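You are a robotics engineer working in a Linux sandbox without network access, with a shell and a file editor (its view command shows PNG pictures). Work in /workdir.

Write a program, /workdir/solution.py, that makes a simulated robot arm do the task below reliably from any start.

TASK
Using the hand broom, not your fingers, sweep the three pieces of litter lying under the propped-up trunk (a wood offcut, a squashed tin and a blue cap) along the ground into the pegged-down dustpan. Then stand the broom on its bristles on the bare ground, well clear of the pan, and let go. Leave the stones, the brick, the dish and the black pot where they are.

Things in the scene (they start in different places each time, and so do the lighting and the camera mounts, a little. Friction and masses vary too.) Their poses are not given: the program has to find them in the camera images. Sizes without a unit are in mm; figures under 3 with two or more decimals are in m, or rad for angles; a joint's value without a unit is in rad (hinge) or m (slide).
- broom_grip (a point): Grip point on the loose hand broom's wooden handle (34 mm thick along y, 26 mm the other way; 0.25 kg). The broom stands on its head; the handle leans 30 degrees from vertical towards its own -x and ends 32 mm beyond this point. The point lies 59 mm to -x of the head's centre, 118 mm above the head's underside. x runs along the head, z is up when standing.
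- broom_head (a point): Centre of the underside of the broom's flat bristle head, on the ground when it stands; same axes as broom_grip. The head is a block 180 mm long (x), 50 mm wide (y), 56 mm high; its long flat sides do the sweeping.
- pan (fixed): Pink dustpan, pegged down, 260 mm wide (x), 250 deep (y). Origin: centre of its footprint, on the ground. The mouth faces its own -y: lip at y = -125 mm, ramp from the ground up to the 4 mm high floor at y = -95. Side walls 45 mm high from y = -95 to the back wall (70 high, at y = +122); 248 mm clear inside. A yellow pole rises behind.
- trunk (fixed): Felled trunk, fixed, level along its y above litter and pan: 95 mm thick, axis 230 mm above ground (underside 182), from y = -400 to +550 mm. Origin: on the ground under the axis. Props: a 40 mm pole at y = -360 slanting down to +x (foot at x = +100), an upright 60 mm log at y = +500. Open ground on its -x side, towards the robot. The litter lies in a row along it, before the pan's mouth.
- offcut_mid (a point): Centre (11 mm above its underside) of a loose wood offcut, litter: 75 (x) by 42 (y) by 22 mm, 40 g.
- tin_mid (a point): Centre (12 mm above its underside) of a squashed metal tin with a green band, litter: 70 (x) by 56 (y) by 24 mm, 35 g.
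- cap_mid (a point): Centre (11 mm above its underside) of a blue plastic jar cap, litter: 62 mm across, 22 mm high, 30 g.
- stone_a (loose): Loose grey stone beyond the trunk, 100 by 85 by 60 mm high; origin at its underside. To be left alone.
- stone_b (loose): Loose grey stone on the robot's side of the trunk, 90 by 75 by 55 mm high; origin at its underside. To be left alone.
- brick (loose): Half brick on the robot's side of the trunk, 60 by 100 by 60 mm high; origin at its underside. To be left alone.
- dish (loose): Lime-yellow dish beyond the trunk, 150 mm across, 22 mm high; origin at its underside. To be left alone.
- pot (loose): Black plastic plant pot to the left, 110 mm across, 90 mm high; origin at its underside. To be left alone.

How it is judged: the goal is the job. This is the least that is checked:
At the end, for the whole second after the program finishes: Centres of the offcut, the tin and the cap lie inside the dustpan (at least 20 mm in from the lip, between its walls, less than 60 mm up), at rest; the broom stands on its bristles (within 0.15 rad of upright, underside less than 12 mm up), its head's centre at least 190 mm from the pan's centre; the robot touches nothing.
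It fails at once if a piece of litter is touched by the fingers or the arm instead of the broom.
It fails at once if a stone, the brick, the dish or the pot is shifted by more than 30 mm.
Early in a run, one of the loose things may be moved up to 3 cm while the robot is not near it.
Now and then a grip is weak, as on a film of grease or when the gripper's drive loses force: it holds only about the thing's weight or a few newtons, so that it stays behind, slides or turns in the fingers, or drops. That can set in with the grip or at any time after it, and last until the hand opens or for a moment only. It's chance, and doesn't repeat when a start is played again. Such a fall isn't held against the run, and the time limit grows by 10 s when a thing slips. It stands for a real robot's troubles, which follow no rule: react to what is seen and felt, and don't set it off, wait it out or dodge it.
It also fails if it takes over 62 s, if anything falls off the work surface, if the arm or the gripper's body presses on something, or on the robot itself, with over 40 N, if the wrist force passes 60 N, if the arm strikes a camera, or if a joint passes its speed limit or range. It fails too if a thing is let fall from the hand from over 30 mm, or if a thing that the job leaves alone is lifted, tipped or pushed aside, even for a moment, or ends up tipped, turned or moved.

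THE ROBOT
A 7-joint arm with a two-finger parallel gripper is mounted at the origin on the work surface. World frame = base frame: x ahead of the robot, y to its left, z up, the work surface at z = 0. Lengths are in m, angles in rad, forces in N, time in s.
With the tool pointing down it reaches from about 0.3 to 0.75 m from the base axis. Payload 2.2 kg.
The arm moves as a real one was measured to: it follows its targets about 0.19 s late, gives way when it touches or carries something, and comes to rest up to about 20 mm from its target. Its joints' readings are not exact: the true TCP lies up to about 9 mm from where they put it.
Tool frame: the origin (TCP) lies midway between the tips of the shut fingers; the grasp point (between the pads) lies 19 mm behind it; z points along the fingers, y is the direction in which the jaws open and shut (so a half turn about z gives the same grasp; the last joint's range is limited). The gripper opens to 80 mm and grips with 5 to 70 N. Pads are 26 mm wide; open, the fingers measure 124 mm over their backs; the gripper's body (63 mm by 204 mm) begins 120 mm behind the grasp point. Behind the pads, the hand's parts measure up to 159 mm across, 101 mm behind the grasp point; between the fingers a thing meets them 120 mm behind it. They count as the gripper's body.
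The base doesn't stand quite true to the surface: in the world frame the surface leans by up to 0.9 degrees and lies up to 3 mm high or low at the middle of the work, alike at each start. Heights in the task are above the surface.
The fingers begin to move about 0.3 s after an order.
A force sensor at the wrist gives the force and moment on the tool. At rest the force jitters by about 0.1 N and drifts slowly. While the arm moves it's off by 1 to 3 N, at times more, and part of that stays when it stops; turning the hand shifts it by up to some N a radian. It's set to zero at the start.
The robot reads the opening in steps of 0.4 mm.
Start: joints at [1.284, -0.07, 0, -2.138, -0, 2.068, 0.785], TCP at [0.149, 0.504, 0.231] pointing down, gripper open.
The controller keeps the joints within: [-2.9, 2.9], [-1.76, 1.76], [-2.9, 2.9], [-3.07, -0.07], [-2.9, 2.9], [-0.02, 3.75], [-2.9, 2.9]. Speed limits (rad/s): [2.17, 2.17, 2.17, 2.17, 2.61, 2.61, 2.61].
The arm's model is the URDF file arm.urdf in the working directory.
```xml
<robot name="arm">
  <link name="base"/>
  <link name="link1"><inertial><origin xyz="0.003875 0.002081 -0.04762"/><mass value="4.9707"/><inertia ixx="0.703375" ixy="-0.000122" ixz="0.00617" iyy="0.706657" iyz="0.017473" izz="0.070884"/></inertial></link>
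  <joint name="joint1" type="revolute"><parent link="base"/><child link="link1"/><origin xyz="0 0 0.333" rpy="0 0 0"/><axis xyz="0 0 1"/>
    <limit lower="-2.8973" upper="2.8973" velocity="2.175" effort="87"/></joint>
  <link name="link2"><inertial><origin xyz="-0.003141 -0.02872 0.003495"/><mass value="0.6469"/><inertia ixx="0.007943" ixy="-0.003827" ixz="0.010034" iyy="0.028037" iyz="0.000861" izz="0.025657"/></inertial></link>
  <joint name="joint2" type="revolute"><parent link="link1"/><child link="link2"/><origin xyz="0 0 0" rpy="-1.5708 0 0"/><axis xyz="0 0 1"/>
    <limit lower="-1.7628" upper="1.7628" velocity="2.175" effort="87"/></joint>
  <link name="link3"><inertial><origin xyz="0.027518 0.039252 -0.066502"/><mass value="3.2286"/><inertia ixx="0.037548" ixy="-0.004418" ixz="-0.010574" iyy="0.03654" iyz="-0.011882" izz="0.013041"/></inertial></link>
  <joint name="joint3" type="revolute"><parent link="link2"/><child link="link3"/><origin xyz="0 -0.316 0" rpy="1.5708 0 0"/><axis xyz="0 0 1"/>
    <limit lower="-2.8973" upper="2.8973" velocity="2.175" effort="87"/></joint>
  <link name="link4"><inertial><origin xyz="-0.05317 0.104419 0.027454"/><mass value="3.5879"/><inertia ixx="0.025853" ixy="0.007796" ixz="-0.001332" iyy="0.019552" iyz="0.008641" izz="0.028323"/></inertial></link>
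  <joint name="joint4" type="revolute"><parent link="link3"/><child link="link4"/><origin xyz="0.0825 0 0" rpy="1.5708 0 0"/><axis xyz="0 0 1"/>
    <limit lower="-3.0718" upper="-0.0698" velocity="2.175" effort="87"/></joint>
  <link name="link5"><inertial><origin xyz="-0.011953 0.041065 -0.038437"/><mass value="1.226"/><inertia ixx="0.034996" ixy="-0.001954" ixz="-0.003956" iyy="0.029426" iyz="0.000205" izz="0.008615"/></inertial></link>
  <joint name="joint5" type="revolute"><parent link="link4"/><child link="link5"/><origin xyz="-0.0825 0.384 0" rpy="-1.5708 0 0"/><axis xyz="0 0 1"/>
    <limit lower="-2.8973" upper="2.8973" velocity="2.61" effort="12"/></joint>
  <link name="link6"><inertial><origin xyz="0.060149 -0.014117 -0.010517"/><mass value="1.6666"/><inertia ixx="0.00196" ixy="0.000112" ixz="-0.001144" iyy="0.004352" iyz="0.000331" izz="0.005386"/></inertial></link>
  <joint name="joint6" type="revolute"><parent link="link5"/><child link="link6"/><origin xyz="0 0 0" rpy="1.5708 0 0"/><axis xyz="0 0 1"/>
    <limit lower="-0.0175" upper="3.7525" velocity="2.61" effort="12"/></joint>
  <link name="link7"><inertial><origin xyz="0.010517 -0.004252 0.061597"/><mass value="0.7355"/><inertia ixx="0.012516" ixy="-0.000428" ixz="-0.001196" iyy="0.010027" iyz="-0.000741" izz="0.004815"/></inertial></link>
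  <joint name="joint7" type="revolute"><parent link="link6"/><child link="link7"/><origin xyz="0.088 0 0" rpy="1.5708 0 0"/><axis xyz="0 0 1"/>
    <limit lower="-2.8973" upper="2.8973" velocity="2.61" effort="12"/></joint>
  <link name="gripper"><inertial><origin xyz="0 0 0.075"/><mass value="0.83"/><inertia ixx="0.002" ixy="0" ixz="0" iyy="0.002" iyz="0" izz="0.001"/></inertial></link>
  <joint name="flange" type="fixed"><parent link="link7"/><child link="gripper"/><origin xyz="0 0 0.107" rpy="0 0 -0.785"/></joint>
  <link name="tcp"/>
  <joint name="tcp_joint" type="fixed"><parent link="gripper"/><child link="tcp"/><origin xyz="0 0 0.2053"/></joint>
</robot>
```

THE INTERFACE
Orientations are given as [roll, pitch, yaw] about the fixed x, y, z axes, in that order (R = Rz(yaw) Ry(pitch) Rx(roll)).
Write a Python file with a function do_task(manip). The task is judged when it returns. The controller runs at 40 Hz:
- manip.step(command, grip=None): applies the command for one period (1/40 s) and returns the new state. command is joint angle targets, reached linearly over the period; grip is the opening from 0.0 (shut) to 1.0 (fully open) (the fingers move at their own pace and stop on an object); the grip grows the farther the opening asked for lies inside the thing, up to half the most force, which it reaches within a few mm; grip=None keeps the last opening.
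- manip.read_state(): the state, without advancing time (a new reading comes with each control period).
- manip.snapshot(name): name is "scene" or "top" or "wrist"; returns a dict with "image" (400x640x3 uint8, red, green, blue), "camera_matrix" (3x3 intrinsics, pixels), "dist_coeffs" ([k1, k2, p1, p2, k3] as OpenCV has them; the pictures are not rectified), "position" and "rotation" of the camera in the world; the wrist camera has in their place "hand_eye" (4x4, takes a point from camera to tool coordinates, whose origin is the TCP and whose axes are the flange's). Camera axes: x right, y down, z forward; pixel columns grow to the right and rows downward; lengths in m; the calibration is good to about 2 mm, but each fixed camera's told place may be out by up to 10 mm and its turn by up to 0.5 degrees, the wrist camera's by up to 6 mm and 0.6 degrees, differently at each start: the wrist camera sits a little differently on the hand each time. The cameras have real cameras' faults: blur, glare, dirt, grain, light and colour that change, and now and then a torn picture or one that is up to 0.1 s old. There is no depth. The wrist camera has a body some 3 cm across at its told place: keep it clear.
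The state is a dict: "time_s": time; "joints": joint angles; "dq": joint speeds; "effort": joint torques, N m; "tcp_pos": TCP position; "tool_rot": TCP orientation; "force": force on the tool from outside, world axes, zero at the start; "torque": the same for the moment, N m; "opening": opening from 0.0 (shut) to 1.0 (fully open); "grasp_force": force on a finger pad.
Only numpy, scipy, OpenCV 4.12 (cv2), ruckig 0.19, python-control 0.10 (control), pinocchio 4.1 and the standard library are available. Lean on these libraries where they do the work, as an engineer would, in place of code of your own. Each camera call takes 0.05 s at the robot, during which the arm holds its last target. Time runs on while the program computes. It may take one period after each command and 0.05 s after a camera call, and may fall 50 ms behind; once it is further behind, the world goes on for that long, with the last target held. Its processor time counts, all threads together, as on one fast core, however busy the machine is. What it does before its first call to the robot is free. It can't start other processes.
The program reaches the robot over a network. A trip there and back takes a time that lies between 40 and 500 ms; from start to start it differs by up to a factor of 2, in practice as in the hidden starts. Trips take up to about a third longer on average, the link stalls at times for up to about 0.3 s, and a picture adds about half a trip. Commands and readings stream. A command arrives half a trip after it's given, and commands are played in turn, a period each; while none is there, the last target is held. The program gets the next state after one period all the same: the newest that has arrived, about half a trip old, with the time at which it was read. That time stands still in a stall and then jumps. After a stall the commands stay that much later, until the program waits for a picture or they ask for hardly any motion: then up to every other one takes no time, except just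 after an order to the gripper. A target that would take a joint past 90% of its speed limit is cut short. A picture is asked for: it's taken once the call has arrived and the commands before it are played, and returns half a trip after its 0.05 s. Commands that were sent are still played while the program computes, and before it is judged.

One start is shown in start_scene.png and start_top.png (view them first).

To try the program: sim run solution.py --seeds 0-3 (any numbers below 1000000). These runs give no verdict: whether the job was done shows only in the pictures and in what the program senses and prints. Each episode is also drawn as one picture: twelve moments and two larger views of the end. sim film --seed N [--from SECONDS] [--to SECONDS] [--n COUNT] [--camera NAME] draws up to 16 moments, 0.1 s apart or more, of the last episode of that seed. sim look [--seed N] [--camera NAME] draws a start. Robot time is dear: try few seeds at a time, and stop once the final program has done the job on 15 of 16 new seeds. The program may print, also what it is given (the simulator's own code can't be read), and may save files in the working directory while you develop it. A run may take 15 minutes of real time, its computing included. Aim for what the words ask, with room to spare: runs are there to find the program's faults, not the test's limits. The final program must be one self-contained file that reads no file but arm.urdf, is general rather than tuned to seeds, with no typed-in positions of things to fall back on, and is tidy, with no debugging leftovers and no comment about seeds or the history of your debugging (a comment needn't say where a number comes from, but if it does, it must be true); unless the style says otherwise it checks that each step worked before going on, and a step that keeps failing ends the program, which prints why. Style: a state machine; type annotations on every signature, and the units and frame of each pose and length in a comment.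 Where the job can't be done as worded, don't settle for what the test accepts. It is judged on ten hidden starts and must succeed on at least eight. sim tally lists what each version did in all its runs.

View /workdir/start_scene.png

View /workdir/start_top.png

```bash
cd /workdir; ls -la; sim --help; sim run --help; sim look --help; sim film --help; nproc; python3 -V; cat arm.urdf | head -5
```

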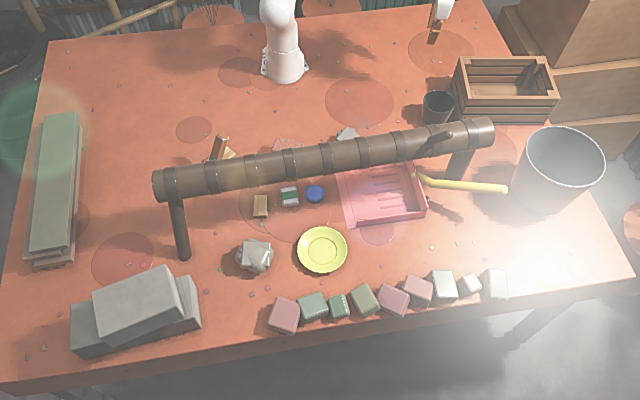

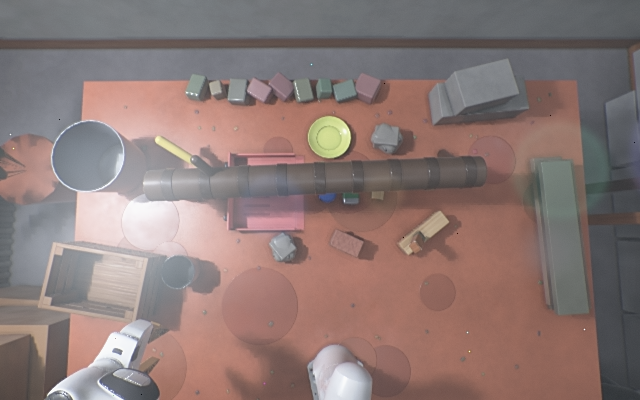

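```text
total 592
drwxr-xr-x  3 agent agent   4096 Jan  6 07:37 .
drwxr-xr-x 23 root  root    4096 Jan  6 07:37 ..
-rw-r--r--  1 agent agent   3568 Jan  1  1970 arm.urdf
drwxr-xr-x  2 agent agent   4096 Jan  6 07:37 pics
-rw-r--r--  1 agent agent 287096 Jan  1  1970 start_scene.png
-rw-r--r--  1 agent agent 295055 Jan  1  1970 start_top.png
usage: sim [-h] {run,look,film,tally} ...

positional arguments:
  {run,look,film,tally}

options:
  -h, --help            show this help message and exit
usage: sim run [-h] [--seeds SEEDS] [--film] program

positional arguments:
  program

options:
  -h, --help     show this help message and exit
  --seeds SEEDS
  --film
usage: sim look [-h] [--seed SEED] [--camera CAMERA]

options:
  -h, --help       show this help message and exit
  --seed SEED
  --camera CAMERA
usage: sim film [-h] [--seed SEED] [--from START] [--to STOP] [--n N]
                [--camera CAMERA]

options:
  -h, --help       show this help message and exit
  --seed SEED
  --from START
  --to STOP
  --n N
  --camera CAMERA
4
Python 3.13.15
<robot name="arm">
  <link name="base"/>
  <link name="link1"><inertial><origin xyz="0.003875 0.002081 -0.04762"/><mass value="4.9707"/><inertia ixx="0.703375" ixy="-0.000122" ixz="0.00617" iyy="0.706657" iyz="0.017473" izz="0.070884"/></inertial></link>
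  <joint name="joint1" type="revolute"><parent link="base"/><child link="link1"/><origin xyz="0 0 0.333" rpy="0 0 0"/><axis xyz="0 0 1"/>
    <limit lower="-2.8973" upper="2.8973" velocity="2.175" effort="87"/></joint>
```

```bash
cd /workdir; for s in 0 1 2 3 4 5; do sim look --seed $s; done; sim look --seed 0 --camera wrist; ls -la pics; sim tally; python3 -c "import matplotlib; print('mpl')"; python3 -c "import cv2, pinocchio, ruckig, scipy; print('ok')"
```

```text
picture: /workdir/pics/look_1.png
picture: /workdir/pics/look_2.png
picture: /workdir/pics/look_3.png
picture: /workdir/pics/look_4.png
picture: /workdir/pics/look_5.png
picture: /workdir/pics/look_6.png
picture: /workdir/pics/look_7.png
total 2792
drwxr-xr-x 2 agent agent   4096 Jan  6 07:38 .
drwxr-xr-x 3 agent agent   4096 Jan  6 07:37 ..
-rw-r--r-- 1 agent agent 573196 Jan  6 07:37 look_1.png
-rw-r--r-- 1 agent agent 332058 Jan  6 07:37 look_2.png
-rw-r--r-- 1 agent agent 335055 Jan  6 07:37 look_3.png
-rw-r--r-- 1 agent agent 336406 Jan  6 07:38 look_4.png
-rw-r--r-- 1 agent agent 343472 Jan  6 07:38 look_5.png
-rw-r--r-- 1 agent agent 567283 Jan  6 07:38 look_6.png
-rw-r--r-- 1 agent agent 351351 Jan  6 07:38 look_7.png
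no runs yet
mpl
ok
```

View /workdir/pics/look_1.png

View /workdir/pics/look_2.png

View /workdir/pics/look_6.png

View /workdir/pics/look_7.png

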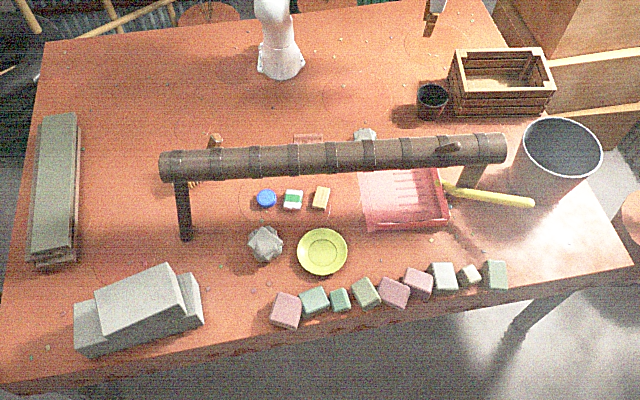

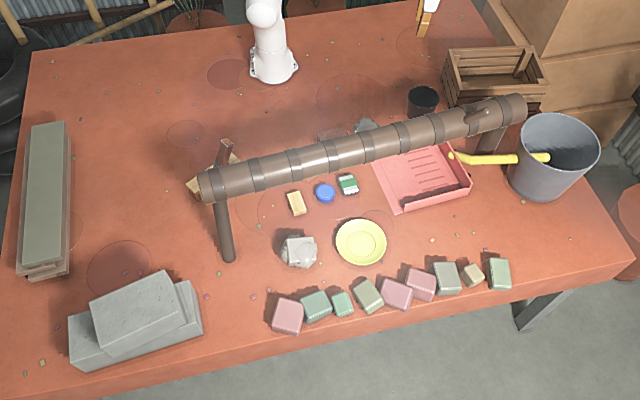

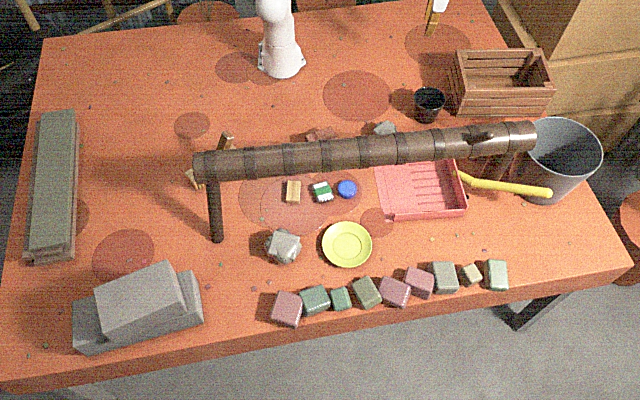

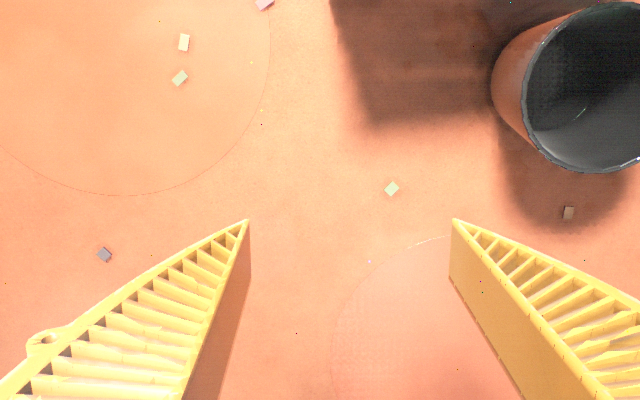

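```bash
cd /workdir; for s in 0 1 2 3 4 5 6 7; do sim look --seed $s --camera top; done; python3 -c "
import cv2,numpy as np
ims=[cv2.imread(f'pics/look_{i}.png')[60:340,100:560] for i in range(8,16)]
ims=[cv2.resize(i,None,fx=1.6,fy=1.6,interpolation=cv2.INTER_CUBIC) for i in ims]
cv2.imwrite('m.png',np.vstack([np.hstack(ims[i:i+2]) for i in range(0,8,2)]))"
```

View /workdir/m.png

```text
picture: /workdir/pics/look_8.png
picture: /workdir/pics/look_9.png
picture: /workdir/pics/look_10.png
picture: /workdir/pics/look_11.png
picture: /workdir/pics/look_12.png
picture: /workdir/pics/look_13.png
picture: /workdir/pics/look_14.png
picture: /workdir/pics/look_15.png
```

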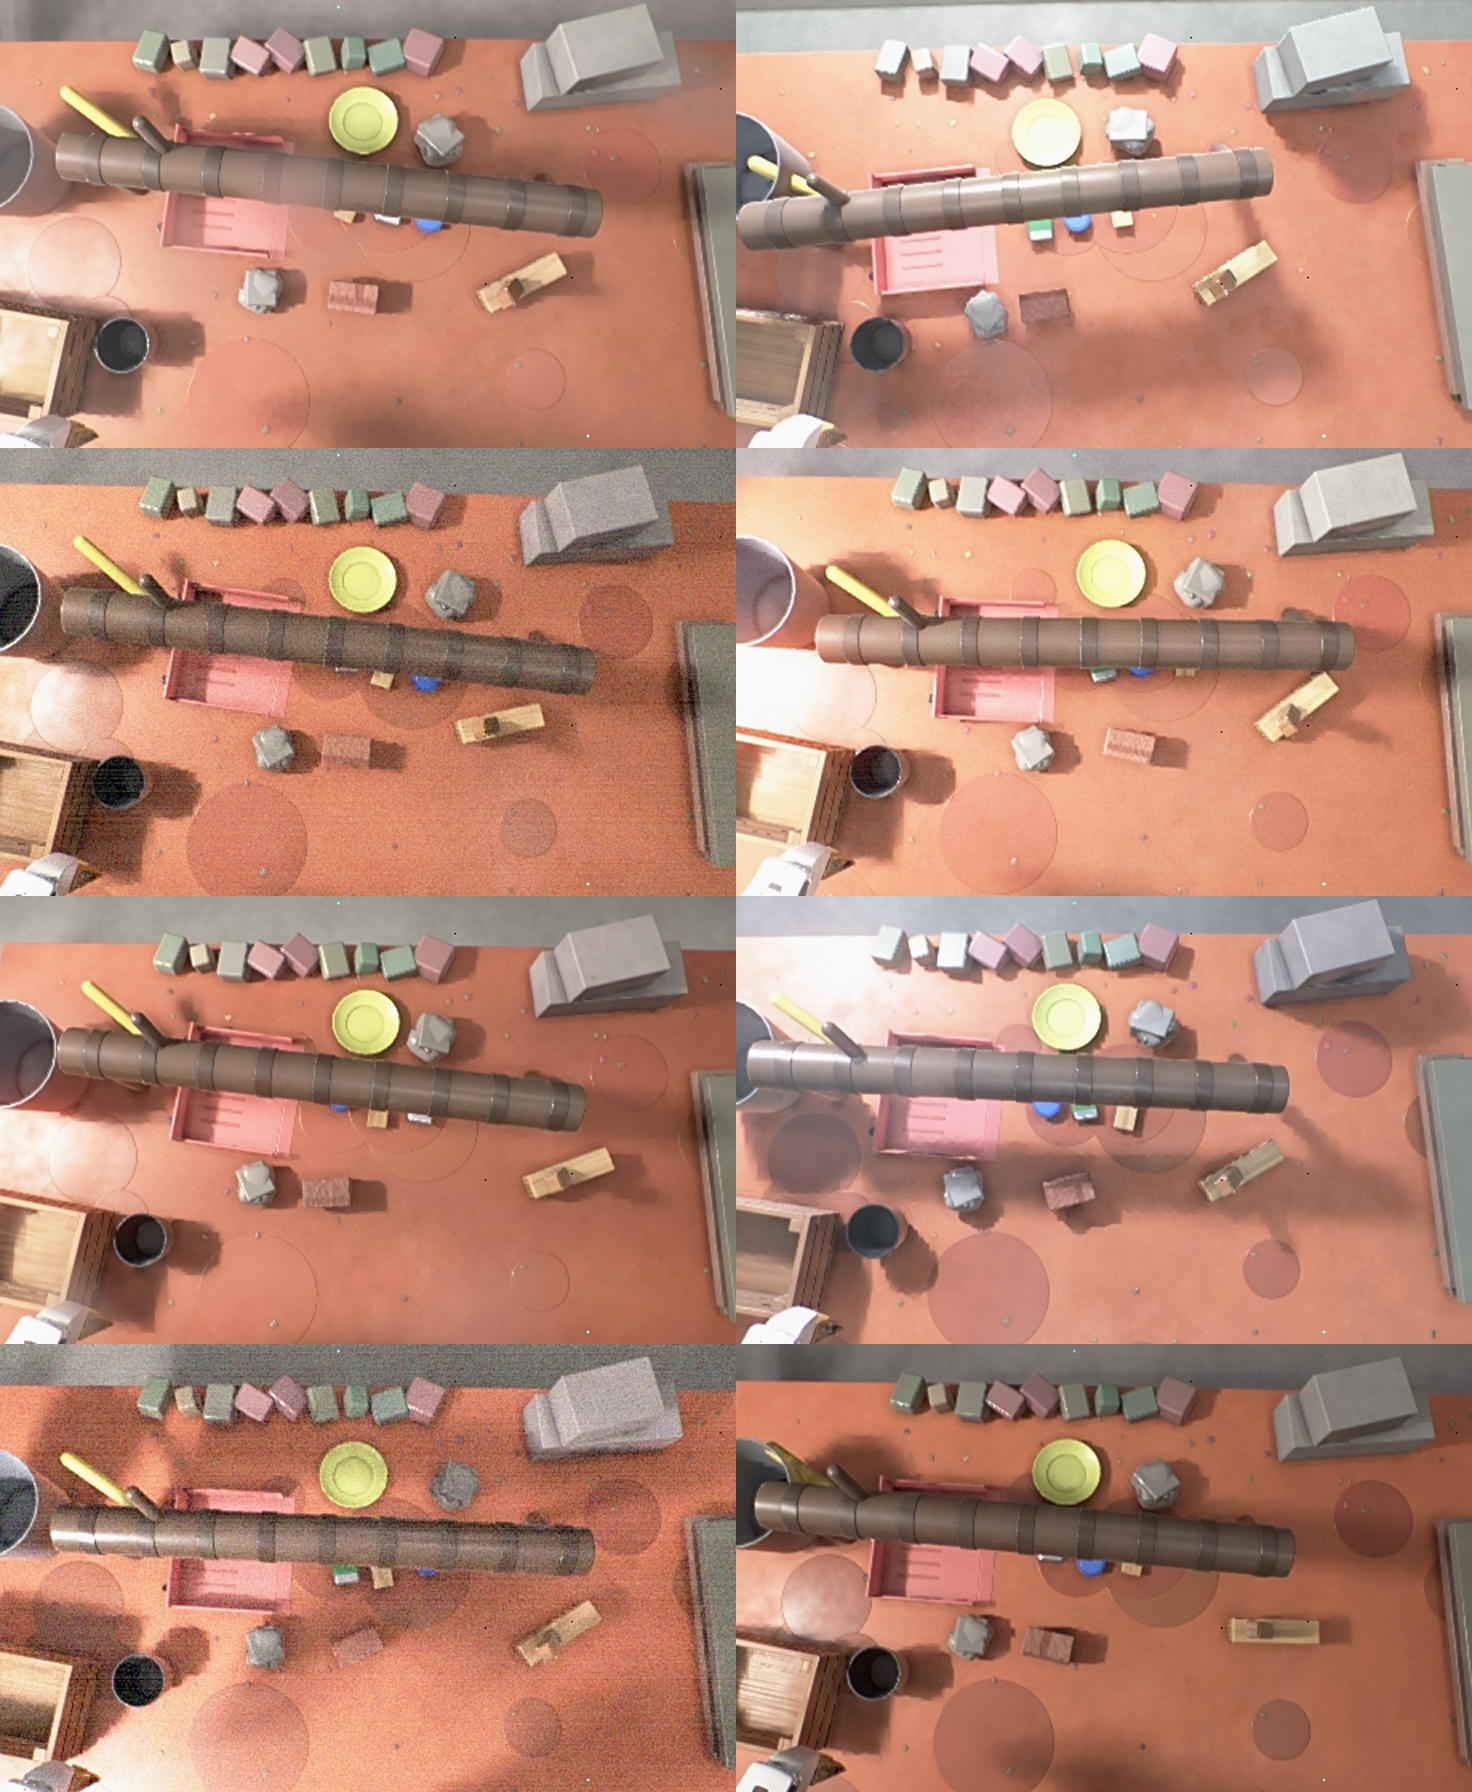

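```bash
cd /workdir; mkdir -p dev data; cat > dev/probe0.py <<'E'
import pickle, numpy as np
def do_task(manip):
    s=manip.read_state(); print(s)
    out=[]
    for n in ['scene','top','wrist']*3:
        d=manip.snapshot(n); out.append((n,d)); print(n, manip.read_state()['time_s'])
    for n,d in out[:3]: print(n,{k:v for k,v in d.items() if k!='image'})
    q=s['joints']
    for i in range(10):
        s=manip.step(q); print(s['time_s'])
    pickle.dump((s,out),open('/workdir/data/probe0.pkl','wb'))
E
sim run dev/probe0.py --seeds 0; ls data pics
```

```text
seed 0: ran (3.02 s)
  peaks (forces smoothed over 0.04 s; joint_speed as a share of its limit): {'wrist_N': 0.28, 'joint_speed': 0.01}
  printed:
    {'time_s': 0.0, 'joints': array([ 1.28398721e+00, -6.48212252e-02,  9.19424383e-06, -2.14120743e+00,
           -3.91934816e-07,  2.06738080e+00,  7.85024259e-01]), 'dq': array([-0.00136576, -0.0003978 , -0.00112455,  0.00019159,  0.00073823,
            0.00267124,  0.00030845]), 'effort': array([  0.13319713, -28.93198023,   0.12366327,  23.59396342,
             0.55636141,   2.66666623,   0.07541607]), 'tcp_pos': array([0.14793612, 0.50159502, 0.22679863]), 'tool_rot': array([3.1415915 , 0.00900541, 1.28397231]), 'force': array([0., 0., 0.]), 'torque': array([-0.00294334, -0.00190386, -0.00442725]), 'grasp_force': 0.0, 'opening': 0.9991304347826087}
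    scene 0.125
    top 0.2667
    wrist 0.45
    scene 0.6083
    top 0.7667
    wrist 0.9333
    scene 1.0833
    top 1.2417
    wrist 1.3917
    scene {'camera_matrix': array([[479.2,   0. , 321.4],
           [  0. , 479.2, 170.7],
           [  0. ,   0. ,   1. ]]), 'dist_coeffs': array([ 0.16, -0.22,  0.  ,  0.  ,  0.  ]), 'position': array([ 1.37721017, -0.10768123,  1.35676228]), 'rotation': array([-2.55357963, -0.00432175,  1.37883324])}
    top {'camera_matrix': array([[361.48333333,   0.        , 319.04166667],
           [  0.        , 361.06666667, 198.56666667],
           [  0.        ,   0.        ,   1.        ]]), 'dist_coeffs': array([-0.05472,  0.0615 ,  0.0004 ,  0.00075, -0.02051]), 'position': array([0.42643628, 0.04581791, 1.24775317]), 'rotation': array([-3.01526217, -0.00500385, -1.58099012])}
    wrist {'camera_matrix': array([[489.59,   0.  , 316.41],
           [  0.  , 489.59, 177.19],
           [  0.  ,   0.  ,   1.  ]]), 'dist_coeffs': array([0., 0., 0., 0., 0.]), 'hand_eye': array([[-2.27839459e-04, -9.68851589e-01, -2.47641974e-01,
             7.43868403e-02],
           [ 9.99999892e-01, -3.20858266e-04,  3.35260639e-04,
            -1.08540333e-02],
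           [-4.04275777e-04, -2.47641871e-01,  9.68851557e-01,
            -1.84626653e-01],
           [ 0.00000000e+00,  0.00000000e+00,  0.00000000e+00,
             1.00000000e+00]])}
    1.4167
    1.4417
    1.4667
    1.4917
    1.5167
    1.5417
    1.5583
    1.5833
    1.6167
    1.6417
seed 0 drawn, picture: /workdir/pics/film_1_0.png
1 run
data:
probe0.pkl

pics:
film_1_0.png
look_1.png
look_10.png
look_11.png
look_12.png
look_13.png
look_14.png
look_15.png
look_2.png
look_3.png
look_4.png
look_5.png
look_6.png
look_7.png
look_8.png
look_9.png
```

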